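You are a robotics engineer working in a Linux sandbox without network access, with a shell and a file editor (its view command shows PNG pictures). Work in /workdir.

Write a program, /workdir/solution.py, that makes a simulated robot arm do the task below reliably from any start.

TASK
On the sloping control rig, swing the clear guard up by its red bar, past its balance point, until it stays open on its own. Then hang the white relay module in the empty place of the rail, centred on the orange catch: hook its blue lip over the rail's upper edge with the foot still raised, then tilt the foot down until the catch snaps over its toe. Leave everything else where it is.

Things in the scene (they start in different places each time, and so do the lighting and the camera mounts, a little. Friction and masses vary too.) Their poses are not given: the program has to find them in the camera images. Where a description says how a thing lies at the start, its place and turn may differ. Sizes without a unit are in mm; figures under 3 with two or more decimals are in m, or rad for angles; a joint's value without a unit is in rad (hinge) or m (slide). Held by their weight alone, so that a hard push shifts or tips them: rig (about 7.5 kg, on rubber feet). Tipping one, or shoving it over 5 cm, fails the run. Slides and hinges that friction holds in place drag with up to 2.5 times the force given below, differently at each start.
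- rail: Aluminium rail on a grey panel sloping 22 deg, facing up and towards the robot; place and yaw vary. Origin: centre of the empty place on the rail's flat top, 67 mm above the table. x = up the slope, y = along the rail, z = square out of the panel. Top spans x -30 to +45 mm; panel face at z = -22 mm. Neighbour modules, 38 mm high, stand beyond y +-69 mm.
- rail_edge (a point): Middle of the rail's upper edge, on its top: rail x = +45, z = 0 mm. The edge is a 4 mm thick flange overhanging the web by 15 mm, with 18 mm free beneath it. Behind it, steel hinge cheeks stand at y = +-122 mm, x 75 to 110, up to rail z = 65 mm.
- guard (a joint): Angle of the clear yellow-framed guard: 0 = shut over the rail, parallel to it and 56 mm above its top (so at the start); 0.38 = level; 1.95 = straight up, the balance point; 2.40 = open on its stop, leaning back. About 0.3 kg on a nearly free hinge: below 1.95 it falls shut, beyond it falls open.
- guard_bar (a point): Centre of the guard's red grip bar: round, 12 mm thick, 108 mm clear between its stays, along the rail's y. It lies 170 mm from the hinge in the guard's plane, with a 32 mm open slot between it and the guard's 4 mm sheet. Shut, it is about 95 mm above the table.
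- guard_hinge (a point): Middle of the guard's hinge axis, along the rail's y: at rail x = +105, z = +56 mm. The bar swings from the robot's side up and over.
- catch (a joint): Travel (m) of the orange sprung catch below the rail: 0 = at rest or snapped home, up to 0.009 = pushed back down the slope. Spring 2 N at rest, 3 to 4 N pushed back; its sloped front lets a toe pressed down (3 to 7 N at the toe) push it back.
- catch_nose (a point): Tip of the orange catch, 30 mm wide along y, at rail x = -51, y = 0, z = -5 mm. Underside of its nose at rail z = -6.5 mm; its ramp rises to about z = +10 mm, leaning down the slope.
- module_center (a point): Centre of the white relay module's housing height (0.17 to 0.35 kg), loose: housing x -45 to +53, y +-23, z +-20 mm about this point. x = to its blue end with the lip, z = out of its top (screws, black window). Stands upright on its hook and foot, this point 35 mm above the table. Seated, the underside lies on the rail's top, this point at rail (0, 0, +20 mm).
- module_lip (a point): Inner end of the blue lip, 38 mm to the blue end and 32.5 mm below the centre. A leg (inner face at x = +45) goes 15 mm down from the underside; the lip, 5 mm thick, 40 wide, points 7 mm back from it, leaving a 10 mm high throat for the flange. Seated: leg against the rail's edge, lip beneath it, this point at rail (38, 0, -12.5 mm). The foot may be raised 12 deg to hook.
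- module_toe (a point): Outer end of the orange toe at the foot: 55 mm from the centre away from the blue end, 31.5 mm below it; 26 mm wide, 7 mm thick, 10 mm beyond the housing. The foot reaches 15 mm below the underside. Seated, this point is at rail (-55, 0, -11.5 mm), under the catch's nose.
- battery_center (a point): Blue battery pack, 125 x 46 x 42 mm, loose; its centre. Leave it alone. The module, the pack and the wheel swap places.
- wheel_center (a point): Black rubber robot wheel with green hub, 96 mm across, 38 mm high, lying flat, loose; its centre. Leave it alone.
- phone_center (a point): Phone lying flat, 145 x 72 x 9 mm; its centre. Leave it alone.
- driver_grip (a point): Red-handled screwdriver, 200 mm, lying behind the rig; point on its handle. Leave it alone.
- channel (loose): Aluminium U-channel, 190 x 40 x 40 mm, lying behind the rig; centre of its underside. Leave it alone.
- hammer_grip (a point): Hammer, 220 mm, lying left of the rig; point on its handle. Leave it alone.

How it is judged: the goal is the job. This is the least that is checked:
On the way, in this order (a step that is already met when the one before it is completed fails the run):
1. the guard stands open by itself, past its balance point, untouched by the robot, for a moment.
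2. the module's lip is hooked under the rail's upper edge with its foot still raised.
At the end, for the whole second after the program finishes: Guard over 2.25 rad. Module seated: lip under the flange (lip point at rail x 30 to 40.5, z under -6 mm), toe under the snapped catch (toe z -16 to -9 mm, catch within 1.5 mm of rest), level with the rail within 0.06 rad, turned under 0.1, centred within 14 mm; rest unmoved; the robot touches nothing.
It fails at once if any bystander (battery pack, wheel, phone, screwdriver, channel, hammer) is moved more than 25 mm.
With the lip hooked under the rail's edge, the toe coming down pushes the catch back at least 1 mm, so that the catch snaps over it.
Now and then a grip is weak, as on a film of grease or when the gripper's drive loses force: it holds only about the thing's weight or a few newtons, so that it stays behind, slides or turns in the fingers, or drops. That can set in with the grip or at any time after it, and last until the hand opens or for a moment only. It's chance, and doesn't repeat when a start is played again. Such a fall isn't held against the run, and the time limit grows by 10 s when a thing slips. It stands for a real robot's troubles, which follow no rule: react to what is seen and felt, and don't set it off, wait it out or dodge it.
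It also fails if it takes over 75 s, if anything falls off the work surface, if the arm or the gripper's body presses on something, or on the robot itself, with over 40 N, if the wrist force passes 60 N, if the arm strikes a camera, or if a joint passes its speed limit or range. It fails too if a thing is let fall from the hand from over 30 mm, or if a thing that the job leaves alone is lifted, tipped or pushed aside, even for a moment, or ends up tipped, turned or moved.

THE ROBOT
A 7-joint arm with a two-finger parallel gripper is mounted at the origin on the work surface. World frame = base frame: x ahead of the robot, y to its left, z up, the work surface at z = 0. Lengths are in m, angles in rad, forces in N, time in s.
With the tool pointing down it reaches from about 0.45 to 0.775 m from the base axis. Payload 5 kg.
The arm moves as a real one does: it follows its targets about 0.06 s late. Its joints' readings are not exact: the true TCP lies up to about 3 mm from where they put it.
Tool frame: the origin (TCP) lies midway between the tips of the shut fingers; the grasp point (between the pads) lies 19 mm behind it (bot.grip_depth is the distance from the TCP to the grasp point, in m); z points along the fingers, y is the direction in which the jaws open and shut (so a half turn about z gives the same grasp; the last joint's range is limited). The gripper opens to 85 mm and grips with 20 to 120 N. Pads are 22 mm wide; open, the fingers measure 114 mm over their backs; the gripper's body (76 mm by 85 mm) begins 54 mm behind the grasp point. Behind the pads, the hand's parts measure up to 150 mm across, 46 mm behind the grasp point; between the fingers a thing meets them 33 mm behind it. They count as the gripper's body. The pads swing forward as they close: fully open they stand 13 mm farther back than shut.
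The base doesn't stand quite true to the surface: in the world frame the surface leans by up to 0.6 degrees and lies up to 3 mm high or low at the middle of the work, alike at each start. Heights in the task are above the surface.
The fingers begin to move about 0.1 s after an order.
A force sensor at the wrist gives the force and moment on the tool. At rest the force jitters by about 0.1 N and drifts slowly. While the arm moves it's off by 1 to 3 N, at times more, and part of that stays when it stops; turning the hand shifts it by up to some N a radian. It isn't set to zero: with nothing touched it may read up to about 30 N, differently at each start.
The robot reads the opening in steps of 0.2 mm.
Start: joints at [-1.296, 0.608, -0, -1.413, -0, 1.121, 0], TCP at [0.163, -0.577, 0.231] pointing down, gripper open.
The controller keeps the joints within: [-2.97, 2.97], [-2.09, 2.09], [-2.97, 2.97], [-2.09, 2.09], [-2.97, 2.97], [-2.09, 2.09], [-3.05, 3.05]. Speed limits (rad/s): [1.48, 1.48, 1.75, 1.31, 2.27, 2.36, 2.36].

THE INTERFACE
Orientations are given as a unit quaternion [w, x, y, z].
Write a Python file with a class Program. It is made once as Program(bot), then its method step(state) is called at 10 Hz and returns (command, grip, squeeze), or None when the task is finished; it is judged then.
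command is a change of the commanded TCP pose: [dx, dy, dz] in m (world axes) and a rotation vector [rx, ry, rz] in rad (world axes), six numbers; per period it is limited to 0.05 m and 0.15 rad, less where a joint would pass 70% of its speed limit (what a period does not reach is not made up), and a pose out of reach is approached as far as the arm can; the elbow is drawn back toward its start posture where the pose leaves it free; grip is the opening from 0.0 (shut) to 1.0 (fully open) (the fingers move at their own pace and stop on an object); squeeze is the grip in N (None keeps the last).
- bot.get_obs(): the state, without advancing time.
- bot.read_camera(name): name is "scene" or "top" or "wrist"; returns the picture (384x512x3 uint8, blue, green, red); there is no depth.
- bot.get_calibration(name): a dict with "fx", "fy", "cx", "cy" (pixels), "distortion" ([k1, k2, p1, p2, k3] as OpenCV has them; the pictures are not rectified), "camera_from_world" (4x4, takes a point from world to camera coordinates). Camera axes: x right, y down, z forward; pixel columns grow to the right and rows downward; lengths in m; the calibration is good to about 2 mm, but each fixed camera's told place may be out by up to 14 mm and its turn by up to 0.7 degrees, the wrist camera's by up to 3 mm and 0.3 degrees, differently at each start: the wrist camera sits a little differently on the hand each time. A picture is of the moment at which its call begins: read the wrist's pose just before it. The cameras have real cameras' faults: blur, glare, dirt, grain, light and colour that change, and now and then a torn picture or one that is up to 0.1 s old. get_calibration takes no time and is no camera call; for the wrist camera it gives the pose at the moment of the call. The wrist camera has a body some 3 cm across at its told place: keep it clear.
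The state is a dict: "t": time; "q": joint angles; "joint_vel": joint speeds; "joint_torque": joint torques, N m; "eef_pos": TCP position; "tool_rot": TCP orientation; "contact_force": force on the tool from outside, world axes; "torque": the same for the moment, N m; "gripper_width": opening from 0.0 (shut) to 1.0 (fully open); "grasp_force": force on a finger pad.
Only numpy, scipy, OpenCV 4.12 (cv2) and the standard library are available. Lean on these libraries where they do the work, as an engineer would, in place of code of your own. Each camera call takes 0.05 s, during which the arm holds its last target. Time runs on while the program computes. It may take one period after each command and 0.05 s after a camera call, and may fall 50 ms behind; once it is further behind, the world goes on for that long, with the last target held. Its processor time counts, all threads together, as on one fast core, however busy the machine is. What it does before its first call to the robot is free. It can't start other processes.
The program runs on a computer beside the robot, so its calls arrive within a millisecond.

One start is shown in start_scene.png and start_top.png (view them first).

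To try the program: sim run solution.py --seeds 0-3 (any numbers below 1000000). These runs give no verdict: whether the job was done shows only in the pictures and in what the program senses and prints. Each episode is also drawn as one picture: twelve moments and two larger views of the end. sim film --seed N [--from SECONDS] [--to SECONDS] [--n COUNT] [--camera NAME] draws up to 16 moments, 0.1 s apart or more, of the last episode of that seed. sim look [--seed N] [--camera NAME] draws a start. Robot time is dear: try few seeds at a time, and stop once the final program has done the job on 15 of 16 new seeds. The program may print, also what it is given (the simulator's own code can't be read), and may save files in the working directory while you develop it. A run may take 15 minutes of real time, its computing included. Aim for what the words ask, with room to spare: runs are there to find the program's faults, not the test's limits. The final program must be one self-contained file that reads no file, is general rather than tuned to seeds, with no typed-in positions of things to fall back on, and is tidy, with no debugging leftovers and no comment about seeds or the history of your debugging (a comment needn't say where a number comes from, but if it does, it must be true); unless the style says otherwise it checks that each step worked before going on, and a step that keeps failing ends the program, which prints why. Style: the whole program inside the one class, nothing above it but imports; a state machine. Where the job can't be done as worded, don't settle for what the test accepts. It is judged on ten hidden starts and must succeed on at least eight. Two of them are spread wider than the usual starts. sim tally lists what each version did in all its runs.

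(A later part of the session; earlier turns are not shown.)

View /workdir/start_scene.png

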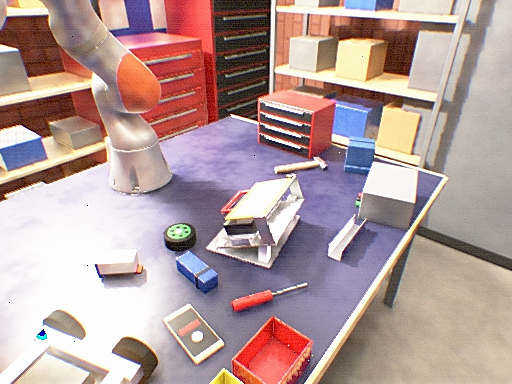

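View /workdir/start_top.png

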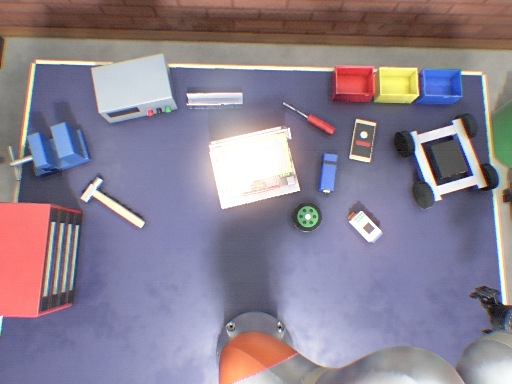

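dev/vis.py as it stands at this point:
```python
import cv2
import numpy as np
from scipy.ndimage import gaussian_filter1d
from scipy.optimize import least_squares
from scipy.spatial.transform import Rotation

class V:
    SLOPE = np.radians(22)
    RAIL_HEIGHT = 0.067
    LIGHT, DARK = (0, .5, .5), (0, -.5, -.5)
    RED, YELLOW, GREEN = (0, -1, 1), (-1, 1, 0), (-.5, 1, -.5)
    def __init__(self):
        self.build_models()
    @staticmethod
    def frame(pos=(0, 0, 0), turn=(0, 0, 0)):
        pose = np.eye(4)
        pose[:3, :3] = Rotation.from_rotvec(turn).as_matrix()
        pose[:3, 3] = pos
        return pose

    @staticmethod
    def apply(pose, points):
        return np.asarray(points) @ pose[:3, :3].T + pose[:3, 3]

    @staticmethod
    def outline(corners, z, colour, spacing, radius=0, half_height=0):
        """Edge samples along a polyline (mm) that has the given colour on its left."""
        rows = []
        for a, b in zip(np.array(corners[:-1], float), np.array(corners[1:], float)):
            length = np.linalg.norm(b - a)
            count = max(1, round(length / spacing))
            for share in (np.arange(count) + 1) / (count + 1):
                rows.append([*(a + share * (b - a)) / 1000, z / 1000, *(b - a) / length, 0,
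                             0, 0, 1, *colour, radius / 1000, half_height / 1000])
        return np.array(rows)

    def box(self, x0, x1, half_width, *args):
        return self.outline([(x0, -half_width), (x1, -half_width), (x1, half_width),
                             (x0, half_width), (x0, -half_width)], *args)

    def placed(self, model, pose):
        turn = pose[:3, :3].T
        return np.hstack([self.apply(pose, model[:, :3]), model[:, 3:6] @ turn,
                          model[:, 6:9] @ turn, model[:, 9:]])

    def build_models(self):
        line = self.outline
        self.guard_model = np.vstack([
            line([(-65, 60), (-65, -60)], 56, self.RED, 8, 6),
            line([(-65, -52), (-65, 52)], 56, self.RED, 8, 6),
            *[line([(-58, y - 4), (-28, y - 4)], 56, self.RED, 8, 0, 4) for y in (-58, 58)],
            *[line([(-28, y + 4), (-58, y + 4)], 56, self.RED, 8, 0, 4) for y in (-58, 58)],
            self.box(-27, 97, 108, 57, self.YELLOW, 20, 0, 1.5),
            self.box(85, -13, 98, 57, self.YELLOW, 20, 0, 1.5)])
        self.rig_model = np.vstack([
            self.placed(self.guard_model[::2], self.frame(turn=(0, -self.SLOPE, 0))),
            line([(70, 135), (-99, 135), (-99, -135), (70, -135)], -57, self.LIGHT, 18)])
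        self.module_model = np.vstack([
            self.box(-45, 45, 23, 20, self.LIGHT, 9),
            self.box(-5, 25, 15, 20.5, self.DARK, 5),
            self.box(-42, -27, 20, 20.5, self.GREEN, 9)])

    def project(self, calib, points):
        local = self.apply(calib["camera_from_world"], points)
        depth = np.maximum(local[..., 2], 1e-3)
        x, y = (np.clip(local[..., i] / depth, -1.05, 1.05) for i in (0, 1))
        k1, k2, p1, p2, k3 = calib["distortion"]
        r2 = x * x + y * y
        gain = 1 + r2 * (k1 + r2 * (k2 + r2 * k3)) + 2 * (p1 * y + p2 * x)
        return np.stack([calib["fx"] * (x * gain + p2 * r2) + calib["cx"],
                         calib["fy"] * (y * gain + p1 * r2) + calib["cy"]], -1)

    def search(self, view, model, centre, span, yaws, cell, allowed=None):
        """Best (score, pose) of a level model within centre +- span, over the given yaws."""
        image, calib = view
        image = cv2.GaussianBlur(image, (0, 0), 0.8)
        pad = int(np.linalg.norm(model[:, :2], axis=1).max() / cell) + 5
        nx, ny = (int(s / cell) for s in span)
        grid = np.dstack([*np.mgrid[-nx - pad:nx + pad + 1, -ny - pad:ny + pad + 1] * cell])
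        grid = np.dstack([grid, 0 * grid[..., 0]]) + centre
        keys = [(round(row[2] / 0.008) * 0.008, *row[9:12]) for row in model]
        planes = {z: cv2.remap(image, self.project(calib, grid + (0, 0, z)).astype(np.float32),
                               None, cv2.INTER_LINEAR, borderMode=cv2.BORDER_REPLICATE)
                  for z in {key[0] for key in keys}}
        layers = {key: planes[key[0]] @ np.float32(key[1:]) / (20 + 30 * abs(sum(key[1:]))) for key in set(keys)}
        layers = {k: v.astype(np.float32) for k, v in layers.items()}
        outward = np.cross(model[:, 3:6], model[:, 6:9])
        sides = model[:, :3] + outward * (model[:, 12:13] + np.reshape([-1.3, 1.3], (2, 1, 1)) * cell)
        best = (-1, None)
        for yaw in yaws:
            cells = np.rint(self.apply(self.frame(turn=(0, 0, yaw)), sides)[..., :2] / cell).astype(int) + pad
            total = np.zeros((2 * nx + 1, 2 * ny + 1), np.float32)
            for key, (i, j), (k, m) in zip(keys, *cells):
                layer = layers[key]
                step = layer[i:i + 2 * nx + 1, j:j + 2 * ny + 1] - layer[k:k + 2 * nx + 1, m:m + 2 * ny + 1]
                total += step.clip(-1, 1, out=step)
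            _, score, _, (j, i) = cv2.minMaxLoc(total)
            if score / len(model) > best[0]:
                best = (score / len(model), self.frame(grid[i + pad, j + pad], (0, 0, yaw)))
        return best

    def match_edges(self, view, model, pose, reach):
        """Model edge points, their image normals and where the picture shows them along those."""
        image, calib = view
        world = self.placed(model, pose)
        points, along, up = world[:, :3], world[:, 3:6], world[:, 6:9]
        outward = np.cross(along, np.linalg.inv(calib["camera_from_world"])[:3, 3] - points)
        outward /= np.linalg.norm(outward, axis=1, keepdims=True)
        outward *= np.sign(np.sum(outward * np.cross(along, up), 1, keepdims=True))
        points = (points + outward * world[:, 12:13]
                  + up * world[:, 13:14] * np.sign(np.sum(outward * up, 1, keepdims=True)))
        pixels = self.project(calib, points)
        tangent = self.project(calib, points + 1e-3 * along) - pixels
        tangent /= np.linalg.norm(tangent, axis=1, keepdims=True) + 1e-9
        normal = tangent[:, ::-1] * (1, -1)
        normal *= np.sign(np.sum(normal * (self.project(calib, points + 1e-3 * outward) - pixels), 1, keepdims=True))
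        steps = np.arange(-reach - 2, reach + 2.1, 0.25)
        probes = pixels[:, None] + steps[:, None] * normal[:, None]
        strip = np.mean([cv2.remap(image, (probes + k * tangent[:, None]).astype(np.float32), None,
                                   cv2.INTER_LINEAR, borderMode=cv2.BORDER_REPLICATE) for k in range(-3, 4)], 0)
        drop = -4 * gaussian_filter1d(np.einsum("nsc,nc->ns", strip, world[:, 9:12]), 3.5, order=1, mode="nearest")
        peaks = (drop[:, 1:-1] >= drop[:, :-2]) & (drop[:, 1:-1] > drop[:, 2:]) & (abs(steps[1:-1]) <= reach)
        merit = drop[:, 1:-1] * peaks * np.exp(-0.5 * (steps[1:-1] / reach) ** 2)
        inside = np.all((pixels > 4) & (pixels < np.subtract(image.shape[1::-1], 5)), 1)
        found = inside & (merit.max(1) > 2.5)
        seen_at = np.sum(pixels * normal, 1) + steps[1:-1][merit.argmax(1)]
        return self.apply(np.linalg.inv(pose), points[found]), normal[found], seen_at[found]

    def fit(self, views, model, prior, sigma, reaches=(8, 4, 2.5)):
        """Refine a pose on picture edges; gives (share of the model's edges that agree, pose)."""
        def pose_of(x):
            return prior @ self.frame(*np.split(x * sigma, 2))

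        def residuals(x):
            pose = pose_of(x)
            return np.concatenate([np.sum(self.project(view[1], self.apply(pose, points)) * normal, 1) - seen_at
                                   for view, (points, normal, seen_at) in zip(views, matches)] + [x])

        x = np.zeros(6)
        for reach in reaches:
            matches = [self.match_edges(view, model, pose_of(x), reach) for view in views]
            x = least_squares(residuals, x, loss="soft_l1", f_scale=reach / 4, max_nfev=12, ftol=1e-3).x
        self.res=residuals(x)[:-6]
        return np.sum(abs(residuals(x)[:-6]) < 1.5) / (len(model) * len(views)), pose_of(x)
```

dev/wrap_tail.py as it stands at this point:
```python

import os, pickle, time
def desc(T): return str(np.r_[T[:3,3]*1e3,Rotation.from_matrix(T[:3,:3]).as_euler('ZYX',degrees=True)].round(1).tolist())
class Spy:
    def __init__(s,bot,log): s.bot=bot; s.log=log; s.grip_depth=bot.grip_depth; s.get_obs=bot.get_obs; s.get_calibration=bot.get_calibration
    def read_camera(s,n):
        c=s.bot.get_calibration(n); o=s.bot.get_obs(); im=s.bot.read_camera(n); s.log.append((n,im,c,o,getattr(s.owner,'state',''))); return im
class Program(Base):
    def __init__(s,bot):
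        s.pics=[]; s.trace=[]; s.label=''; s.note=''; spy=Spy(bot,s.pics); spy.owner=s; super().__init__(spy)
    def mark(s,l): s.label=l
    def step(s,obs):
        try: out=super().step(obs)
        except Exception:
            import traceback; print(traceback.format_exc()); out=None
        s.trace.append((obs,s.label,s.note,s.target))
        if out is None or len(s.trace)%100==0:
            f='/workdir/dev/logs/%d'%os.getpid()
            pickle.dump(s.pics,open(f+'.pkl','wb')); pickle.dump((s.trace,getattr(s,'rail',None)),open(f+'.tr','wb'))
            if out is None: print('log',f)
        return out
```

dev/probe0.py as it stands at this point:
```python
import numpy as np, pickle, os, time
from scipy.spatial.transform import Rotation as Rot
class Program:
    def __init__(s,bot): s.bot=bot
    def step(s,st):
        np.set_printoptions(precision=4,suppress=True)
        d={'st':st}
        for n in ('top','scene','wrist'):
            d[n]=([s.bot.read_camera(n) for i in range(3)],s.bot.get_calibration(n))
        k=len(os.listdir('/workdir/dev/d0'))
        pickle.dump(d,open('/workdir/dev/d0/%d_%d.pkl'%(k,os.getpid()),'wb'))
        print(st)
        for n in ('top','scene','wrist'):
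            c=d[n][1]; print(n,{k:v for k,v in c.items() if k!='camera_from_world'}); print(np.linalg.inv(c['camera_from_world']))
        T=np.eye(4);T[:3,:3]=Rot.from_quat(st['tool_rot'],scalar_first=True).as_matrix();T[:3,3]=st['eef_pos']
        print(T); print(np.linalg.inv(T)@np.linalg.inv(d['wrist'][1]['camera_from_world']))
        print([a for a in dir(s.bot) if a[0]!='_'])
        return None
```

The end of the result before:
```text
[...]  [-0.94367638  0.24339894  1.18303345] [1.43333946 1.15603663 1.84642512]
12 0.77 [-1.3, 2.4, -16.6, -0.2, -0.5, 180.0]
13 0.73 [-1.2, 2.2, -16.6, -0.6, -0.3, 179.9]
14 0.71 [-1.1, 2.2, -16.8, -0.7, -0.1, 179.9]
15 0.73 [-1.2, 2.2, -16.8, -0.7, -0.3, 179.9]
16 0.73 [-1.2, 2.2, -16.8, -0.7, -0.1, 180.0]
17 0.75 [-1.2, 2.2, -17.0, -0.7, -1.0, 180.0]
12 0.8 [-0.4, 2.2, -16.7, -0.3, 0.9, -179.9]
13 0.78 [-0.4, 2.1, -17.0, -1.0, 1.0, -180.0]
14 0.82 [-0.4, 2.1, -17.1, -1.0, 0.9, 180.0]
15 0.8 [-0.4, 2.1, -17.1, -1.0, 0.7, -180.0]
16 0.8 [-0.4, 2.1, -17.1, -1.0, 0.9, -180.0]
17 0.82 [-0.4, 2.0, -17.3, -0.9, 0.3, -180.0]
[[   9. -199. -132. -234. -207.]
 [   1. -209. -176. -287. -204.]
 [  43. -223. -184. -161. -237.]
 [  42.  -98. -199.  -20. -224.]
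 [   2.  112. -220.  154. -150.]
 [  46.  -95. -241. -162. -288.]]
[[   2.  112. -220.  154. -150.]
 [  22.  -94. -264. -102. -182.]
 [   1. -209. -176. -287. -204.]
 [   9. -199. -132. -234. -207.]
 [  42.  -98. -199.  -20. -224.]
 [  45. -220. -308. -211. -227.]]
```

```bash
cd /workdir; cat > solution.py <<'E'
from collections import Counter

import cv2
import numpy as np
from scipy.ndimage import gaussian_filter1d
from scipy.optimize import least_squares
from scipy.spatial.transform import Rotation


class Program:
    """Opens the rig's guard, then hooks the relay module on the rail and snaps it home.

    A state machine: each state is a generator method that yields one TCP target per period and
    returns the name of the next state. A state whose check fails raises Setback, which leads to
    its entry in RECOVERY. Poses are 4x4 matrices, in metres.
    """

    class Setback(Exception):
        """A step did not have the effect it should have had."""

    RECOVERY = {
        "survey": "survey",
        "find_rig": "find_rig",
        "measure_rig": "find_rig",
        "grip_bar": "leave_bar",
        "swing_guard": "leave_bar",
        "leave_bar": "leave_bar",
        "check_guard": "measure_rig",
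        "find_module": "find_module",
        "measure_module": "find_module",
        "grip_module": "let_go",
        "carry_module": "put_back",
        "put_back": "let_go",
        "unhook_module": "let_go",
        "lower_module": "let_go",
        "hook_lip": "let_go",
        "tilt_foot": "let_go",
        "test_catch": "let_go",
        "let_go": "let_go",
        "inspect": "find_module",
    }
    MAX_SETBACKS = 4

    SLOPE = np.radians(22)
    RAIL_HEIGHT = 0.067
    RAIL_EDGE = 0.045
    HINGE = np.array([0.105, 0, 0.056])
    BAR_ARM = 0.170
    GUARD_STOP = 2.40
    MODULE_HEIGHT = 0.035
    THROAT = np.array([0.045, 0, -0.020])  # where the module's leg meets its underside
    HOOK_ANGLE = np.radians(12)
    HOOK_START = 0.059  # rail x of the throat at which the lip passes behind the flange

    SHOULDER = np.array([0, 0, 0.36])
    WRIST_TO_TCP = 0.30
    MIN_REACH = 0.42  # shoulder to wrist, with the elbow almost at its limit
    MAX_TWIST = 2.98
    STROKE = 0.085
    FIRM = 70
    DOWN = np.diag([1.0, -1, -1, 1])

    # Weights on blue, green and red that are high on the inner side of a model edge.
    LIGHT, DARK = (0, 0.5, 0.5), (0, -0.5, -0.5)
    RED, YELLOW, GREEN, BLUE = (0, -1, 1), (-1, 1, 0), (-0.5, 1, -0.5), (1, 0, -1)

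    def __init__(self, bot):
        cv2.setNumThreads(1)
        self.build_models()
        self.bot = bot
        self.obs = bot.get_obs()
        self.target = self.hand()
        self.wrist_calib = self.shifted(bot.get_calibration("wrist"), self.target)
        self.opening, self.squeeze = self.STROKE, 20
        self.zero_force = self.obs["contact_force"]
        self.overview = None  # top picture that still shows the module where it is
        self.rig = None  # level frame at the rail's origin
        self.rail = None
        self.module = None
        self.held = None  # the module's pose in the hand
        self.trail = []  # hand poses passed since the module left the table
        self.throat = None  # rail x and z of the hooked module's throat
        self.foot_angle = 0
        self.latched = False
        self.setbacks = Counter()
        self.state = "survey"
        self.task = self.survey()

    def step(self, state):
        self.obs = state
        while True:
            try:
                goal = next(self.task)
                break
            except StopIteration as end:
                self.state = end.value
            except self.Setback as reason:
                print(f"{state['t']:.1f} s, {self.state}: {reason}")
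                self.setbacks[self.state] += 1
                if self.setbacks[self.state] >= self.MAX_SETBACKS:
                    print(f"Giving up: {self.state} keeps failing ({reason}).")
                    return None
                self.state = self.RECOVERY[self.state]
            if self.state == "done":
                print("Done: the guard is open and the module is latched on the rail.")
                return None
            self.task = getattr(self, self.state)()
        command = self.change(self.target, goal)
        self.target = goal
        return command, self.opening / self.STROKE, self.squeeze

    # ---------------------------------------------------------------- states: the guard

    def survey(self):
        """Take the overview, and correct the wrist camera's place by where it sees the pads."""
        yield self.target
        self.overview = self.view("top", 3)
        view = (self.view("wrist", 3)[0], self.wrist_calib)
        quality, shift = self.fit(view, self.pad_model, np.eye(4), (3, 3, 0.2), (0, 0, 0), 10)
        if quality > 0.5 and np.linalg.norm(shift[:3, 3]) < 0.005:
            self.wrist_calib = self.shifted(self.wrist_calib, shift)
        return "find_rig"

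    def find_rig(self):
        def locate(view):
            return self.search(view, self.rig_model, (0.58, 0, self.RAIL_HEIGHT), (0.2, 0.45),
                               np.radians(np.arange(-60, 61, 4)), 0.005)

        score, self.rig = locate(self.overview)
        if score < 0.55 or self.setbacks["measure_rig"]:
            score, self.rig = yield from self.sweep(locate, (-0.4, 0, 0.2, 0.5))
        if score < 0.35:
            raise self.Setback("no camera shows the rig with its guard shut")
        return "measure_rig"

    def measure_rig(self):
        """Fit the shut guard from close by, changing the viewpoint if glare hides it."""
        self.opening = self.STROKE
        for spot in ((-0.04, 0.02, 0.18), (0.04, 0.02, 0.2), (-0.11, 0.0, 0.2), (0, -0.05, 0.25)):
            yield from self.move(self.rig @ self.frame(spot, (0, 0, -np.pi / 2)) @ self.DOWN)
            view = self.view("wrist", 3)
            _, rig = self.search(view, self.rig_model, self.rig[:3, 3], (0.06, 0.06),
                                 self.yaw(self.rig) + np.radians(np.arange(-10, 11, 2)), 0.003)
            quality, rail = self.fit(view, self.guard_model, rig @ self.pitched(-self.SLOPE),
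                                     (10, 10, 5), (0.1, 0.1, 3))
            if quality > 0.6:
                self.rail, self.rig = rail, rail @ self.pitched(self.SLOPE)
                return "grip_bar"
        raise self.Setback("the wrist camera does not show the shut guard")

    def grip_bar(self):
        self.opening, self.squeeze = 0.028, 20
        yield from self.move(self.bar_pose(0) @ self.frame((0, 0, -0.035)))
        yield from self.move(self.bar_pose(0), speed=0.05, limit=10)
        self.zero_force = self.obs["contact_force"]
        for self.opening in (0.018, 0.014, 0.011, 0, 0):
            yield self.target
        self.check_width(0.012, "bar")
        return "swing_guard"

    def swing_guard(self):
        """Lead the bar round the hinge, giving way to forces that do not turn the guard."""
        outward = sideways = 0
        for share in np.r_[np.zeros(3), self.ease(48), 1]:
            angle = share * (self.GUARD_STOP - 0.05)
            spoke = np.array([-np.cos(angle), 0, np.sin(angle)])
            across_jaws = (self.rail[:3, :3] @ spoke) @ self.target[:3, 1]
            give = 1.5e-5 + 7e-5 * across_jaws ** 2  # m/N; the hand is stiffest along the fingers
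            force = self.force()
            outward += np.clip(give * force @ spoke, -0.001, 0.001)
            sideways += np.clip(4e-5 * force[1], -0.001, 0.001)
            yield self.bar_pose(angle, outward, sideways)
            self.check_width(0.012, "bar")
            if np.linalg.norm(self.force()) > 40:
                raise self.Setback("the guard resists")
        return "leave_bar"

    def leave_bar(self):
        self.opening = 0.03
        yield from self.wait(4)
        yield from self.move(self.target @ self.frame((0, 0, -0.06)), speed=0.12)
        return "check_guard"

    def check_guard(self):
        swing = self.frame(self.HINGE, (0, self.GUARD_STOP, 0)) @ self.frame(-self.HINGE)
        model = self.placed(self.guard_model, self.pitched(-self.SLOPE) @ swing)
        for camera, span, enough in (("wrist", 0.01, 0.3), ("scene", 0.04, 0.45)):
            score, _ = self.search(self.view(camera), model, self.rig[:3, 3], (span, span),
                                   [self.yaw(self.rig)], 0.003)
            if score > enough:
                return "find_module"
            yield self.target
        raise self.Setback("the guard is not seen standing open")

    # ---------------------------------------------------------------- states: fetching the module

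    def find_module(self):
        def locate(view):
            return self.search(view, self.module_model, (0.5, 0, self.MODULE_HEIGHT), (0.3, 0.65),
                               np.radians(np.arange(0, 360, 7.5)), 0.0035)

        self.opening = self.STROKE
        score, self.module = locate(self.overview or self.view("top", 3))
        self.overview = None
        if score < 0.58 or self.setbacks["measure_module"]:
            score, self.module = yield from self.sweep(locate, (-0.3, -0.6, -0.9, 0.1, 0.5))
        if score < 0.5:
            raise self.Setback("no camera shows the module standing upright")
        above = self.beside_rig(self.upright_over(self.module, (-0.03, 0, 0)))
        above[2, 3] = max(0.25, self.target[2, 3] - 0.04)
        yield from self.move(self.raised(self.target, 0.25), settle=False)
        yield from self.move(above, settle=False)
        return "measure_module"

    def measure_module(self):
        """Fit the module from close by, changing the viewpoint if glare hides it."""
        for spot in ((-0.03, 0, 0.1), (-0.03, 0.09, 0.12), (-0.03, -0.09, 0.12), (-0.1, 0, 0.14)):
            yield from self.move(self.beside_rig(self.upright_over(self.module, spot)))
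            view = self.view("wrist", 3)
            _, guess = self.search(view, self.module_model, self.module[:3, 3], (0.06, 0.06),
                                   np.radians(np.arange(0, 360, 5)), 0.002)
            quality, module = self.fit(view, self.module_model, guess, (10, 10, 4), (0.2, 0.2, 5))
            if quality > 0.65:
                self.module = module
                return "grip_module"
        raise self.Setback("the wrist camera does not show the module")

    def grip_module(self):
        """Grip the module's sides, with the wrist camera over its blue end."""
        grasp = self.choose_grasp()
        twist = self.twist(self.module)
        skew = np.clip(twist, -self.MAX_TWIST, self.MAX_TWIST) - twist  # the pads square this up
        pose = self.module @ self.frame(turn=(0, 0, skew)) @ grasp
        self.opening, self.squeeze = 0.057 + 0.03 * abs(skew), 20
        self.latched = False
        yield from self.move(self.frame(0.045 * self.module[:3, 2]) @ pose)
        yield from self.move(pose, speed=0.05, limit=10)
        for self.opening in (0.049, 0.046, 0.043, 0, 0):
            yield self.target
        self.check_width(0.046, "module")
        for self.squeeze in np.linspace(30, self.FIRM, 4):
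            yield self.target @ self.frame((0, 0, -0.0002))
        _, self.held = self.fit(self.hand_view(), self.held_model, np.linalg.inv(grasp),
                                (2, 1, 2), (0.1, 0.1, 0.1))
        return "unhook_module" if self.on_rail(self.module) else "carry_module"

    def carry_module(self):
        """Lift, turn the module beside the rig, and bring it in above the neighbours."""
        start = self.target
        side = np.sign(self.apply(np.linalg.inv(self.rig), start[:3, 3])[1])
        over_rail = self.hang_pose(0.035, 0.08, self.HOOK_ANGLE)
        lifted = self.frame((0, 0, 0.07)) @ start
        self.trail = [start]
        for pose, speed in ((self.frame((0, 0, 0.012)) @ start, 0.04), (lifted, 0.15),
                            (self.beside_rig(lifted), 0.15),
                            (self.frame(0.21 * side * self.rig[:3, 1]) @ over_rail, 0.2),
                            (over_rail, 0.18)):
            yield from self.move(pose, speed, settle=pose is over_rail)
            self.trail.append(pose)
            self.check_hold()
        return "lower_module"

    def put_back(self):
        """Stand a badly held module back where it came from, to grip it anew."""
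        if self.held is None:
            return "let_go"
        for pose in self.trail[:1:-1]:
            yield from self.move(self.frame((0, 0, 0.015)) @ pose, speed=0.15, settle=False)
        self.update_held()
        pitch = self.change(self.choose_grasp(), np.linalg.inv(self.held))[4]
        pose = self.trail[0] @ self.pitched(np.clip(-pitch, -0.3, 0.3))
        feet = self.apply(pose @ self.held, [(-0.055, 0, -0.035), (0.053, 0, -0.035)])
        pose[2, 3] += self.module[2, 3] - self.MODULE_HEIGHT - feet[:, 2].min() + 0.003
        yield from self.move(pose, speed=0.06)
        self.zero_force, self.squeeze = self.obs["contact_force"], 20
        for _ in range(12 + int(np.ptp(feet[:, 2]) / 0.001)):
            yield self.frame((0, 0, -0.0005)) @ self.target
            if np.linalg.norm(self.force()) > 10:
                break
        return "let_go"

    # ---------------------------------------------------------------- states: hanging the module

    def unhook_module(self):
        """Free a module that was gripped anew on the rail, unless it only needs pressing home."""
        x, y, z, angle = self.on_rail_pose(self.target @ self.held)
        if abs(x - self.RAIL_EDGE) < 0.005 and z < 0.005 and abs(y) < 0.008 and angle < 0.07:
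            self.throat, self.foot_angle = (x, z), angle
            yield from self.tare()
            return "tilt_foot"
        if z < 0.008 and x < self.HOOK_START:
            yield from self.move(self.hang_pose(x + 0.002, z + 0.001, self.HOOK_ANGLE, y), 0.02)
            yield from self.move(self.hang_pose(self.HOOK_START, z + 0.002, self.HOOK_ANGLE, y), 0.03)
        yield from self.move(self.frame(0.02 * self.rail[:3, 2]) @ self.target, 0.06, settle=False)
        return "lower_module"

    def lower_module(self):
        """Lower the lip behind the rail's edge until the module touches the rail's top."""
        yield from self.move(self.hang_pose(self.HOOK_START, 0.025, self.HOOK_ANGLE), 0.12, False)
        self.update_held()
        yield from self.move(self.hang_pose(self.HOOK_START, 0.003, self.HOOK_ANGLE), 0.04, limit=10)
        yield from self.tare()
        self.throat = yield from self.feel((self.HOOK_START, 0.003), (0, -0.0006), 24, "rail's top")
        return "hook_lip"

    def hook_lip(self):
        """Draw the module down the slope until its leg meets the edge, then rest it on the edge."""
        start = self.throat + (0, 0.002)
        step = np.array([-0.0006, 0.0001])
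        start = yield from self.slide(self.throat, start)
        x, z = yield from self.feel(start, step, 34, "rail's edge")
        if x > self.RAIL_EDGE + 0.006:
            raise self.Setback("the lip did not pass under the flange")
        start = yield from self.slide((x, z), (x + 0.0007, z))
        x, z = yield from self.feel(start, (0, -0.0004), 18, "rail's top")
        self.throat, self.foot_angle = (x, z + 0.0008), self.HOOK_ANGLE
        return "tilt_foot"

    def tilt_foot(self):
        """Turn the module about its throat until it lies on the rail."""
        x, z = self.throat
        while self.foot_angle > -0.07:
            turn = 0.012 if self.foot_angle > 0.04 else 0.003
            self.foot_angle -= turn
            x += 3e-5 * max(self.force()[0] - 8, 0) - 0.006 * turn  # the leg squares up to the edge
            yield self.hang_pose(x, z, self.foot_angle)
            self.check_hold()
            if self.force()[2] > (18 if self.foot_angle > 0.05 else 9):
                break
        else:
            raise self.Setback("the module does not come to lie on the rail")
        if self.foot_angle > 0.06:
            raise self.Setback("the foot is blocked above the rail")
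        self.throat = (x, z)
        return "test_catch"

    def test_catch(self):
        """Tug the foot gently upward: a catch that has snapped holds it down."""
        for angle in self.foot_angle + np.arange(0.012, 0.085, 0.004):
            yield self.hang_pose(*self.throat, angle)
            self.latched = angle > self.foot_angle + 0.02 and self.force()[2] < -4
            if self.latched:
                break
        yield self.hang_pose(*self.throat, self.foot_angle + 0.008)
        if not self.latched:
            raise self.Setback("the catch does not hold the toe")
        return "let_go"

    def let_go(self):
        if self.held is not None:
            self.module = self.hand() @ self.held
        self.held, self.squeeze = None, 20
        self.opening = 0.06
        yield from self.wait(4)
        yield from self.move(self.frame((0, 0, 0.05)) @ self.target, 0.1, settle=False)
        return "inspect"

    def inspect(self):
        """See where the released module is: seated, loose on the rail, or on the table."""
        self.opening = self.STROKE
        base = self.frame((0, 0, 0.04)) @ self.target
        for shift in ((0, 0, 0), (0, 0.05, -0.02), (0, -0.05, -0.02), (-0.06, 0, -0.04)):
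            yield from self.move(base @ self.frame(shift))
            quality, module = self.locate_below(self.view("wrist", 3))
            if quality > 0.6:
                break
        else:
            if self.latched:
                print("The catch was felt to hold, but the camera cannot confirm the seat.")
                return "done"
            raise self.Setback("the module is not seen below the hand")
        self.module = module
        x, y, z, angle = self.on_rail_pose(module)
        if self.latched and np.all(np.abs([x - self.throat[0], y, z - self.throat[1], angle])
                                   < (0.004, 0.01, 0.006, 0.06)):
            return "done"
        return "grip_module" if self.on_rail(module) else "measure_module"

    # ---------------------------------------------------------------- poses of the task

    def bar_pose(self, angle, outward=0, sideways=0):
        """TCP pose on the bar. The bar turns between the pads; the hand leans back for reach."""
        bar = self.apply(self.rail, self.HINGE - (self.BAR_ARM, 0, 0))
        first_lean = np.clip((np.hypot(*bar[:2]) - self.MIN_REACH - 0.015) / 0.28, -0.15, 0.2)
        lean = first_lean + (0.38 - first_lean) * angle / self.GUARD_STOP
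        return (self.rail @ self.frame(self.HINGE, (0, angle, 0))
                @ self.frame((-self.BAR_ARM - outward, sideways, 0), (0, self.SLOPE - angle - lean, 0))
                @ self.frame((0, 0, -0.018), (0, 0, -np.pi / 2)) @ self.DOWN)

    def choose_grasp(self):
        """TCP pose in the module's frame; slanted if the arm could not reach the seat otherwise."""
        for slant in np.radians([0, 3, 6, 9, 12]):
            grasp = (self.frame((-0.07 * slant, 0, 0.002), (0, slant, 0))
                     @ self.frame((0, 0, -self.bot.grip_depth)) @ self.DOWN)
            seated = self.rail @ self.frame((0, 0, 0.02)) @ grasp
            if np.linalg.norm(self.wrist(seated)) > self.MIN_REACH + 0.01:
                break
        return grasp

    def hang_pose(self, x, z, angle, y=0):
        """TCP pose that puts the held module's throat at rail (x, y, z), foot raised by angle."""
        module = self.rail @ self.frame((x, y, z), (0, angle, 0)) @ self.frame(-self.THROAT)
        return module @ np.linalg.inv(self.held)

    def on_rail_pose(self, module):
        """Rail x, y, z of a module's throat, and the angle by which its foot is raised."""
        local = np.linalg.inv(self.rail) @ module
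        return (*self.apply(local, self.THROAT), -np.arcsin(local[2, 0]))

    def on_rail(self, module):
        return np.all(abs(self.apply(np.linalg.inv(self.rail), module[:3, 3])) < 0.08)

    def upright_over(self, module, offset):
        """Downward TCP pose at an offset from the module, turned like it as far as the wrist can."""
        pose = self.frame(self.apply(module, offset), (0, 0, self.yaw(module)))
        twist = self.twist(module) + self.azimuth(module) - self.azimuth(pose)
        excess = twist - np.clip(twist, -self.MAX_TWIST, self.MAX_TWIST)
        return pose @ self.frame(turn=(0, 0, -excess)) @ self.DOWN

    def beside_rig(self, pose):
        """The pose, moved sideways if need be, so that the hand can turn without meeting the rig."""
        x, y, _ = self.apply(np.linalg.inv(self.rig), pose[:3, 3])
        room = np.interp(x, (-0.15, -0.12, -0.02), (0, 0.19, 0.24))
        return self.frame(np.sign(y) * max(room - abs(y), 0) * self.rig[:3, 1]) @ pose

    # ---------------------------------------------------------------- moving and feeling

    def move(self, goal, speed=0.22, settle=True, limit=25):
        """Go straight to a pose, turning the way that the last joint's range allows."""
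        def coordinates(pose, twist_near):
            roll, pitch, yaw = Rotation.from_matrix((pose @ self.DOWN)[:3, :3]).as_euler("XYZ")
            near = self.azimuth(pose) + twist_near
            return np.r_[pose[:3, 3], roll, pitch, near + self.wrap(yaw - near)]

        goal = self.reachable(goal)
        start = coordinates(self.target, -self.obs["q"][6])
        way = coordinates(goal, -0.05 * self.obs["q"][6]) - start
        duration = max(np.linalg.norm(way[:3]) / speed, np.linalg.norm(way[3:] * (3, 3, 1)) / 0.95)
        resting = self.obs["contact_force"]
        for share in self.ease(int(10 * duration) + 2) if duration > 1e-3 else ():
            here = start + share * way
            turn = Rotation.from_euler("XYZ", here[3:]).as_rotvec()
            previous = self.target
            yield self.reachable(self.frame(here[:3], turn) @ self.DOWN)
            if np.linalg.norm(self.obs["contact_force"] - resting) > limit:
                yield previous
                raise self.Setback("the hand met something on its way")
            if self.held is not None:
                self.check_width(0.046, "module")
        for _ in range(3 if settle else 0):
            yield from self.wait(2)
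            if np.all(abs(self.change(self.hand(), goal)) < np.repeat((0.0003, 0.002), 3)):
                break
            self.target = self.hand()  # the controller drops what a period could not reach
            yield goal

    def sweep(self, locate, azimuths):
        """Look over the table with the wrist camera; gives the best (score, pose) found."""
        best = (0, None)
        yield from self.move(self.raised(self.target, 0.34), settle=False)
        for azimuth in azimuths:
            yield from self.move(self.frame(turn=(0, 0, azimuth)) @ self.frame((0.57, 0, 0.35)) @ self.DOWN)
            best = max(best, locate(self.view("wrist", 3)), key=lambda found: found[0])
            if best[0] > 0.65:
                break
        return best

    def slide(self, start, end):
        """Shift the throat a little, foot raised, and take the force there as zero."""
        yield self.hang_pose(*end, self.HOOK_ANGLE)
        yield from self.tare()
        return np.array(end)

    def feel(self, start, step, count, what):
        """Step the throat along the rail's (x, z), foot raised; gives the place of contact."""
        against = -np.array(step) / np.linalg.norm(step)
        for index in range(1, count + 1):
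            yield self.hang_pose(*(start + index * np.array(step)), self.HOOK_ANGLE)
            if self.force()[::2] @ against > 4:
                self.check_hold()
                return np.array(self.on_rail_pose(self.hand() @ self.held)[:3:2])
            if index % 4 == 0:
                self.check_hold()
        raise self.Setback(f"the {what} is not felt")

    def wait(self, periods):
        for _ in range(periods):
            yield self.target

    def tare(self):
        yield from self.wait(2)
        self.zero_force = self.obs["contact_force"]

    def force(self):
        """Force on the tool, in the rail's axes."""
        return (self.obs["contact_force"] - self.zero_force) @ self.rail[:3, :3]

    def check_width(self, width, what):
        if abs(self.obs["gripper_width"] * self.STROKE - width) > 0.005:
            self.held = None
            raise self.Setback(f"the {what} is not between the pads")

    def check_hold(self):
        self.check_width(0.046, "module")
        if self.update_held():
            raise self.Setback("the module has slipped in the fingers")
        if self.obs["grasp_force"] < 0.3 * self.FIRM:
            raise self.Setback("the grip has lost its force")

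    def update_held(self):
        """Look whether the module has moved in the hand, and if so take up its new pose."""
        def refit(sink, turn):
            guess = self.frame((0, 0, sink)) @ self.held @ self.pitched(turn)
            return self.fit(view, self.held_model, guess, (6, 0.5, 6), (0.2, 8, 0.2))

        view = self.hand_view()
        quality, pose = refit(0, 0)
        if quality < 0.55:
            quality, pose = max((refit(sink, turn) for sink in (0, 0.008, 0.016, 0.024)
                                 for turn in np.arange(-0.6, 0.61, 0.15)), key=lambda found: found[0])
        moved = self.change(self.held, pose)
        if quality < 0.55 or (np.linalg.norm(moved[:3]) < 0.002 and np.linalg.norm(moved[3:]) < 0.05):
            return False
        self.held = pose
        return True

    # ---------------------------------------------------------------- seeing

    def build_models(self):
        """Coloured edges of the things to be found, in mm in their own frames."""
        line, box = self.outline, self.box
        self.guard_model = np.vstack([
            line([(-65, 60), (-65, -60)], 56, self.RED, 8, radius=6),
            line([(-65, -52), (-65, 52)], 56, self.RED, 8, radius=6),
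            *[line([(-58, y - 4), (-28, y - 4)], 56, self.RED, 8, half_height=4) for y in (-58, 58)],
            *[line([(-28, y + 4), (-58, y + 4)], 56, self.RED, 8, half_height=4) for y in (-58, 58)],
            line(box(-27, 97, 108), 57, self.YELLOW, 20, half_height=1.5),
            line(box(85, -13, 98), 57, self.YELLOW, 20, half_height=1.5)])
        base_plate = line([(70, 135), (-99, 135), (-99, -135), (70, -135)], -57, self.LIGHT, 18)
        self.rig_model = np.vstack([self.placed(self.guard_model[::2], self.pitched(-self.SLOPE)), base_plate])
        window = line(box(-5, 25, 15), 20.5, self.DARK, 5)
        self.module_model = np.vstack([window, line(box(-45, 45, 23), 20, self.LIGHT, 9),
                                       line(box(-42, -27, 20), 20.5, self.GREEN, 9)])
        self.held_model = np.vstack([window, line(box(12, 45, 23)[:-1], 20, self.LIGHT, 4),
                                     line([(53, -20), (53, 20)], -35, self.BLUE, 5)])
        self.pad_model = np.vstack([line([(-9, 42.7), (9.6, 42.7), (9.6, 49.5)], -13.8, self.DARK, 2),
                                    line([(9.6, -49.5), (9.6, -42.7), (-9, -42.7)], -13.8, self.DARK, 2)])

    @staticmethod
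    def outline(corners, z, colour, spacing, radius=0, half_height=0):
        """Samples of a polyline (mm) with the colour on its left.

        A row holds: point, direction, up, colour weights, and the edge's radius and half height.
        """
        rows = []
        for a, b in zip(np.array(corners[:-1], float), np.array(corners[1:], float)):
            length = np.linalg.norm(b - a)
            for point in np.linspace(a, b, max(1, round(length / spacing)) + 2)[1:-1]:
                rows.append([*point / 1000, z / 1000, *(b - a) / length, 0, 0, 0, 1,
                             *colour, radius / 1000, half_height / 1000])
        return np.array(rows)

    @staticmethod
    def box(x0, x1, y):
        return [(x0, -y), (x1, -y), (x1, y), (x0, y), (x0, -y)]

    def placed(self, model, pose):
        turn = pose[:3, :3].T
        return np.hstack([self.apply(pose, model[:, :3]), model[:, 3:6] @ turn,
                          model[:, 6:9] @ turn, model[:, 9:]])

    def view(self, camera, shots=1):
        """(picture, calibration). The median of several shots removes grain and torn pictures."""
        if camera == "wrist":
            self.obs = self.bot.get_obs()
            calib = self.shifted(self.wrist_calib, np.linalg.inv(self.hand()))
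        else:
            calib = self.bot.get_calibration(camera)
        return np.float32(np.median([self.bot.read_camera(camera) for _ in range(shots)], 0)), calib

    def hand_view(self):
        """A wrist view calibrated in the tool's frame."""
        return np.float32(self.bot.read_camera("wrist")), self.wrist_calib

    @staticmethod
    def shifted(calib, pose):
        return {**calib, "camera_from_world": np.asarray(calib["camera_from_world"]) @ pose}

    def project(self, calib, points):
        """Pixels of points; those far outside the picture are kept from folding back into it."""
        local = self.apply(calib["camera_from_world"], points)
        depth = np.maximum(local[..., 2], 1e-3)
        x, y = (np.clip(local[..., axis] / depth, -1.05, 1.05) for axis in (0, 1))
        k1, k2, p1, p2, k3 = calib["distortion"]
        r2 = x * x + y * y
        gain = 1 + r2 * (k1 + r2 * (k2 + r2 * k3)) + 2 * (p1 * y + p2 * x)
        return np.stack([calib["fx"] * (x * gain + p2 * r2) + calib["cx"],
                         calib["fy"] * (y * gain + p1 * r2) + calib["cy"]], -1)

    def search(self, view, model, centre, span, yaws, cell):
        """Try a model at every place within centre +- span and every yaw; gives the best (score, pose).

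        The picture is rectified onto a level plane for each height in the model. The score is the
        mean contrast across the model's edges, each limited to +-1.
        """
        image, calib = view
        image = cv2.GaussianBlur(image, (0, 0), 0.8)
        pad = int(np.linalg.norm(model[:, :2], axis=1).max() / cell) + 6
        nx, ny = (int(half / cell) for half in span)
        grid = np.stack(np.mgrid[-nx - pad:nx + pad + 1, -ny - pad:ny + pad + 1, :1], -1)[:, :, 0] * cell + centre
        keys = [(round(row[2] / 0.004) * 0.004, *row[9:12]) for row in model]
        planes = {z: self.sample(image, self.project(calib, grid + (0, 0, z))) for z in {key[0] for key in keys}}
        layers = {key: planes[key[0]] @ np.float32(np.divide(key[1:], 20 + 30 * abs(sum(key[1:]))))
                  for key in set(keys)}
        outward = np.cross(model[:, 3:6], model[:, 6:9])
        sides = model[:, :3] + outward * (model[:, 12:13] + np.reshape([-1.3, 1.3], (2, 1, 1)) * cell)
        rows, columns = 2 * nx + 1, 2 * ny + 1
        best = (-1, None)
        for yaw in yaws:
            cells = np.rint(self.apply(self.frame(turn=(0, 0, yaw)), sides)[..., :2] / cell).astype(int) + pad
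            total = np.zeros((rows, columns), np.float32)
            for key, (i, j), (k, m) in zip(keys, *cells):
                contrast = layers[key][i:i + rows, j:j + columns] - layers[key][k:k + rows, m:m + columns]
                total += contrast.clip(-1, 1, out=contrast)
            _, score, _, (j, i) = cv2.minMaxLoc(total / len(model))
            if score > best[0]:
                best = (score, self.frame(grid[i + pad, j + pad], (0, 0, yaw)))
        return best

    def fit(self, view, model, prior, spread_mm, spread_deg, reach=8):
        """Refine a pose on the picture's edges; gives (share of edge samples that agree, pose)."""
        spread = np.r_[np.divide(spread_mm, 1000), np.radians(spread_deg)]

        def pose_of(x):
            return prior @ self.frame(*np.split(x * spread, 2))

        def residuals(x):
            pixels = self.project(view[1], self.apply(pose_of(x), points))
            return np.r_[np.sum(pixels * normals, 1) - seen_at, x]

        x = np.zeros(6)
        for pixel_reach in (reach, 5, 2.5):
            points, normals, seen_at = self.match_edges(view, model, pose_of(x), pixel_reach)
            x = least_squares(residuals, x, loss="soft_l1", f_scale=pixel_reach / 4, max_nfev=12, ftol=1e-3).x
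        return np.sum(abs(residuals(x)[:-6]) < 1.5) / len(model), pose_of(x)

    def match_edges(self, view, model, pose, reach):
        """Model points found in the picture, their image normals, and their places along those."""
        def dot(a, b):
            return np.sum(a * b, 1, keepdims=True)

        def unit(vectors):
            return vectors / np.sqrt(dot(vectors, vectors) + 1e-18)

        image, calib = view
        points, along, up, colour, radius, half_height = np.split(self.placed(model, pose), (3, 6, 9, 12, 13), 1)
        outward = unit(np.cross(along, np.linalg.inv(calib["camera_from_world"])[:3, 3] - points))
        outward *= np.sign(dot(outward, np.cross(along, up)))
        points = points + outward * radius + up * half_height * np.sign(dot(outward, up))  # silhouette
        pixels = self.project(calib, points)
        tangents = unit(self.project(calib, points + 1e-3 * along) - pixels)
        normals = tangents[:, ::-1] * (1, -1)
        normals *= np.sign(dot(normals, self.project(calib, points + 1e-3 * outward) - pixels))
        steps = np.arange(-reach - 2, reach + 2.1, 0.25)
        probes = pixels[:, None] + steps[:, None] * normals[:, None]
        strips = np.mean([self.sample(image, probes + k * tangents[:, None]) for k in range(-3, 4)], 0)
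        drop = -4 * gaussian_filter1d(np.einsum("nsc,nc->ns", strips, colour), 3.5, order=1, mode="nearest")
        peaks = (drop >= np.roll(drop, 1, 1)) & (drop > np.roll(drop, -1, 1)) & (abs(steps) <= reach)
        merit = drop * peaks * np.exp(-0.5 * (steps / reach) ** 2)
        found = np.all((pixels > 4) & (pixels < np.subtract(image.shape[1::-1], 5)), 1) & (merit.max(1) > 2.5)
        seen_at = dot(pixels, normals)[:, 0] + steps[merit.argmax(1)]
        return self.apply(np.linalg.inv(pose), points[found]), normals[found], seen_at[found]

    def locate_below(self, view):
        """Best (quality, pose) of the module near the hand, on the table or lying on the rail."""
        places = [((*self.target[:2, 3], self.MODULE_HEIGHT), 0, 0.12, np.arange(0, 360, 6), 0.2)]
        if abs(self.apply(np.linalg.inv(self.rig), self.target[:3, 3])[1]) < 0.15:
            places = [(self.apply(self.rail, (0, 0, height)), angle - self.SLOPE, 0.05, np.arange(-24, 25, 4), 6)
                      for height, angle in ((0.018, 0), (0.026, 0.17), (0.035, 0), (0.028, -0.2))] + places
        best = (0, None)
        for centre, pitch, span, yaws, tilt in places:
            _, level = self.search(view, self.placed(self.module_model, self.pitched(pitch)), centre,
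                                   (span, span), self.yaw(self.rig) + np.radians(yaws), 0.0025)
            found = self.fit(view, self.module_model, level @ self.pitched(pitch), (10, 10, 6), (tilt / 3, tilt, 5))
            best = max(best, found, key=lambda found: found[0])
            if best[0] > 0.85:
                break
        return best

    @staticmethod
    def sample(image, pixels):
        return cv2.remap(image, np.float32(pixels), None, cv2.INTER_LINEAR, borderMode=cv2.BORDER_REPLICATE)

    # ---------------------------------------------------------------- geometry

    def hand(self):
        turn = Rotation.from_quat(self.obs["tool_rot"], scalar_first=True)
        return self.frame(self.obs["eef_pos"], turn.as_rotvec())

    def wrist(self, pose):
        """From the shoulder to the wrist, for a TCP pose."""
        return self.apply(pose, (0, 0, -self.WRIST_TO_TCP)) - self.SHOULDER

    def reachable(self, pose):
        """The pose, moved away from the base if the elbow could not fold so far."""
        x, y, z = self.wrist(pose)
        stretch = np.sqrt(max(self.MIN_REACH ** 2 - z * z, 0)) / np.hypot(x, y)
        return self.frame(max(stretch - 1, 0) * np.array([x, y, 0])) @ pose

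    def raised(self, pose, height):
        return self.frame((0, 0, max(height - pose[2, 3], 0))) @ pose

    def pitched(self, angle):
        return self.frame(turn=(0, angle, 0))

    def twist(self, pose):
        return self.wrap(self.yaw(pose) - self.azimuth(pose))

    @staticmethod
    def frame(position=(0, 0, 0), turn=(0, 0, 0)):
        pose = np.eye(4)
        pose[:3, :3] = Rotation.from_rotvec(turn).as_matrix()
        pose[:3, 3] = position
        return pose

    @staticmethod
    def apply(pose, points):
        return np.asarray(points) @ pose[:3, :3].T + pose[:3, 3]

    @staticmethod
    def change(old, new):
        """Shift and rotation vector that take one pose to another."""
        return np.r_[new[:3, 3] - old[:3, 3], Rotation.from_matrix(new[:3, :3] @ old[:3, :3].T).as_rotvec()]

    @staticmethod
    def yaw(pose):
        return np.arctan2(pose[1, 0], pose[0, 0])

    @staticmethod
    def azimuth(pose):
        return np.arctan2(pose[1, 3], pose[0, 3])

    @staticmethod
    def wrap(angle):
        return (angle + np.pi) % (2 * np.pi) - np.pi

    @staticmethod
    def ease(periods):
        share = np.arange(1, periods + 1) / periods
        return share * share * (3 - 2 * share)
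E
cd dev; cat > tail.py <<'E'

import os, pickle, time, sys
def desc(T): return str(np.r_[T[:3,3]*1e3,Rotation.from_matrix(T[:3,:3]).as_euler('ZYX',degrees=True)].round(1).tolist())
class Spy:
    def __init__(s,bot,log): s.bot=bot; s.log=log; s.grip_depth=bot.grip_depth; s.get_obs=bot.get_obs; s.get_calibration=bot.get_calibration
    def read_camera(s,n):
        c=s.bot.get_calibration(n); o=s.bot.get_obs(); im=s.bot.read_camera(n); s.log.append((n,im,c,o,s.owner.state)); return im
class Program(Base):
    def __init__(s,bot):
        s.pics=[]; s.trace=[]; s.notes=[]; s.hq=[]; spy=Spy(bot,s.pics); spy.owner=s; s.last=None; s.line=[]; super().__init__(spy)
    def fit(s,view,model,*a):
        q,T=super().fit(view,model,*a); who=sys._getframe(1).f_code.co_name
        s.notes.append((round(s.obs['t'],1),who,len(s.pics)-1,round(q,2),desc(T)))
        if who=='refit': m=s.change(s.held,T); s.hq.append((q,np.linalg.norm(m[:3])*1e3,np.degrees(np.linalg.norm(m[3:]))))
        elif who!='locate_below': print(' fit',who,round(q,2),desc(T))
        return q,T
    def search(s,*a):
        q,T=super().search(*a); who=sys._getframe(1).f_code.co_name
        if who in('locate','check_guard'): s.line.append('(%.2f)'%q)
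        return q,T
    def locate_below(s,v):
        q,T=super().locate_below(v); print(' below',round(q,2),T is not None and (np.array(s.on_rail_pose(T))*1e3).round(1),T is not None and desc(np.linalg.inv(s.rail)@T),'throat',s.throat is not None and np.round(np.array(s.throat)*1e3,1),round(s.foot_angle,3)); return q,T
    def feel(s,*a):
        r=yield from super().feel(*a); s.line.append(str((r*1e3).round(1))); return r
    def tamper(s,obs,out): return out
    def step(s,obs):
        try: out=s.tamper(obs,super().step(obs))
        except Exception:
            import traceback; print(traceback.format_exc()); out=None
        if s.state!=s.last: s.last=s.state; s.line.append('%s@%.1f'%(s.state,obs['t']))
        s.trace.append((obs,s.state,round(s.foot_angle,3),s.target))
        if out is None or obs['t']>84:
            f='/workdir/dev/logs/%d'%os.getpid()
            pickle.dump(s.pics,open(f+'.pkl','wb')); pickle.dump((s.trace,s.rail),open(f+'.tr','wb')); pickle.dump((s.notes,s.wrist_calib),open(f+'.nt','wb'))
            print(' '.join(s.line))
            f0=s.trace[0][0]['contact_force']; pk={}
            for o,l,_,_ in s.trace: pk[l]=max(pk.get(l,0),round(np.linalg.norm(o['contact_force']-f0)))
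            Q=np.array([t[0]['q'] for t in s.trace]); h=np.array(s.hq or [(0,0,0)])
            print(' peaks',{k:v for k,v in pk.items() if v>9},'qmax',abs(Q).max(0).round(2),'hold q>=%.2f d<=%.1f a<=%.1f'%(h[:,0].min(),h[:,1].max(),h[:,2].max()),'log',os.getpid())
            return None
        return out
E
cat > go.sh <<'E'
#!/bin/bash
cd /workdir; { sed 's/^class Program:/class Base:/' solution.py; cat dev/tail.py; [ -n "$2" ] && cat dev/$2; } > dev/run.py; sim run dev/run.py --seeds $1
E
chmod +x go.sh; ./go.sh 0-2
```

```text
seed 0: ran (41.55 s, 0.15 s of it while the program computed)
  peaks (forces smoothed over 0.04 s; joint_speed as a share of its limit): {'wrist_N': 24.21, 'joint_speed': 0.63}
  printed:
     fit survey 1.0 [-1.7, 1.4, 0.0, 0.0, 0.0, 0.0]
     fit measure_rig 0.94 [588.4, 23.8, 63.2, -6.2, -22.0, 0.1]
     fit measure_module 0.85 [576.7, -308.5, 30.6, 87.7, -0.0, -0.0]
     fit grip_module 0.85 [-0.4, -0.1, -17.2, -0.3, 0.3, -180.0]
     below 0.91 [42.9  0.2 -3.  -3.4] [-2.2, 0.0, 16.8, -0.2, -0.2, 1.0] throat [43.9 -0.4] -0.013
    Done: the guard is open and the module is latched on the rail.
    survey@0.0 (0.98) measure_rig@0.1 grip_bar@4.2 swing_guard@6.8 leave_bar@12.0 (0.58) (0.96) find_module@13.3 measure_module@17.2 grip_module@18.4 carry_module@21.5 lower_module@26.2 [58.9 -4.3] hook_lip@29.6 [44.6  0.1] [45.2 -1.2] tilt_foot@33.5 test_catch@37.9 let_go@38.5 inspect@39.6 done@40.1
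     peaks {'grip_bar': 12, 'swing_guard': 21, 'hook_lip': 22, 'tilt_foot': 10, 'test_catch': 14} qmax [1.3  1.02 0.34 2.02 0.29 1.43 2.02] hold q>=0.68 d<=0.6 a<=0.6 log 10065
seed 1: ran (42.04 s, 0.09 s of it while the program computed)
  peaks (forces smoothed over 0.04 s; joint_speed as a share of its limit): {'wrist_N': 19.31, 'joint_speed': 0.6}
  printed:
     fit survey 0.92 [-1.0, -1.5, 0.2, 0.0, 0.0, 0.0]
     fit measure_rig 0.93 [582.2, 155.3, 62.5, 20.7, -22.0, -0.2]
     fit measure_module 1.0 [449.3, -82.9, 28.2, -158.7, -0.0, -0.0]
     fit grip_module 0.83 [0.1, 0.3, -17.8, -0.0, 0.3, -180.0]
     below 1.0 [42.7  0.2 -3.7  2.2] [-2.3, -0.0, 16.4, 0.0, 0.1, 0.4] throat [43.3 -1.4] -0.007
    Done: the guard is open and the module is latched on the rail.
    survey@0.0 (0.72) measure_rig@0.1 grip_bar@4.6 swing_guard@7.3 leave_bar@12.6 (0.73) (0.82) find_module@13.8 measure_module@16.3 grip_module@17.5 carry_module@20.5 lower_module@26.8 [58.9 -5. ] hook_lip@30.2 [44.  -0.5] [44.6 -2.2] tilt_foot@34.4 test_catch@38.4 let_go@39.0 inspect@40.1 done@40.6
     peaks {'swing_guard': 19, 'hook_lip': 13} qmax [1.3  0.77 0.51 2.01 0.38 1.18 2.7 ] hold q>=0.67 d<=0.5 a<=0.9 log 10066
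seed 2: ran (40.25 s, 0.1 s of it while the program computed)
  peaks (forces smoothed over 0.04 s; joint_speed as a share of its limit): {'wrist_N': 22.65, 'joint_speed': 0.7}
  printed:
     fit survey 1.0 [-2.1, 1.0, 0.7, 0.0, 0.0, 0.0]
     fit measure_rig 0.9 [540.1, 77.7, 62.0, -4.1, -22.0, 0.0]
     fit measure_module 1.0 [633.4, -151.5, 28.3, 29.8, -0.0, -0.0]
     fit grip_module 0.8 [-1.1, -0.3, -18.1, -0.1, 0.3, -180.0]
     below 1.0 [43.9  0.1 -2.8 -5.1] [-1.2, -0.2, 16.9, 0.1, -0.3, 0.4] throat [44.3 -0.4] -0.016
    Done: the guard is open and the module is latched on the rail.
    survey@0.0 (1.00) measure_rig@0.1 grip_bar@4.2 swing_guard@6.8 leave_bar@12.1 (0.59) (0.96) find_module@13.3 measure_module@16.2 grip_module@17.4 carry_module@20.4 lower_module@24.8 [59.  -3.9] hook_lip@28.0 [44.9  0.6] [45.6 -1.2] tilt_foot@32.0 test_catch@36.5 let_go@37.2 inspect@38.3 done@38.8
     peaks {'swing_guard': 23, 'test_catch': 15} qmax [1.3  1.02 0.26 2.07 0.16 1.36 1.98] hold q>=0.75 d<=0.3 a<=0.8 log 10067
seed 0 drawn, picture: /workdir/pics/film_6_0.png
seed 1 drawn, picture: /workdir/pics/film_6_1.png
seed 2 drawn, picture: /workdir/pics/film_6_2.png
3 run
```

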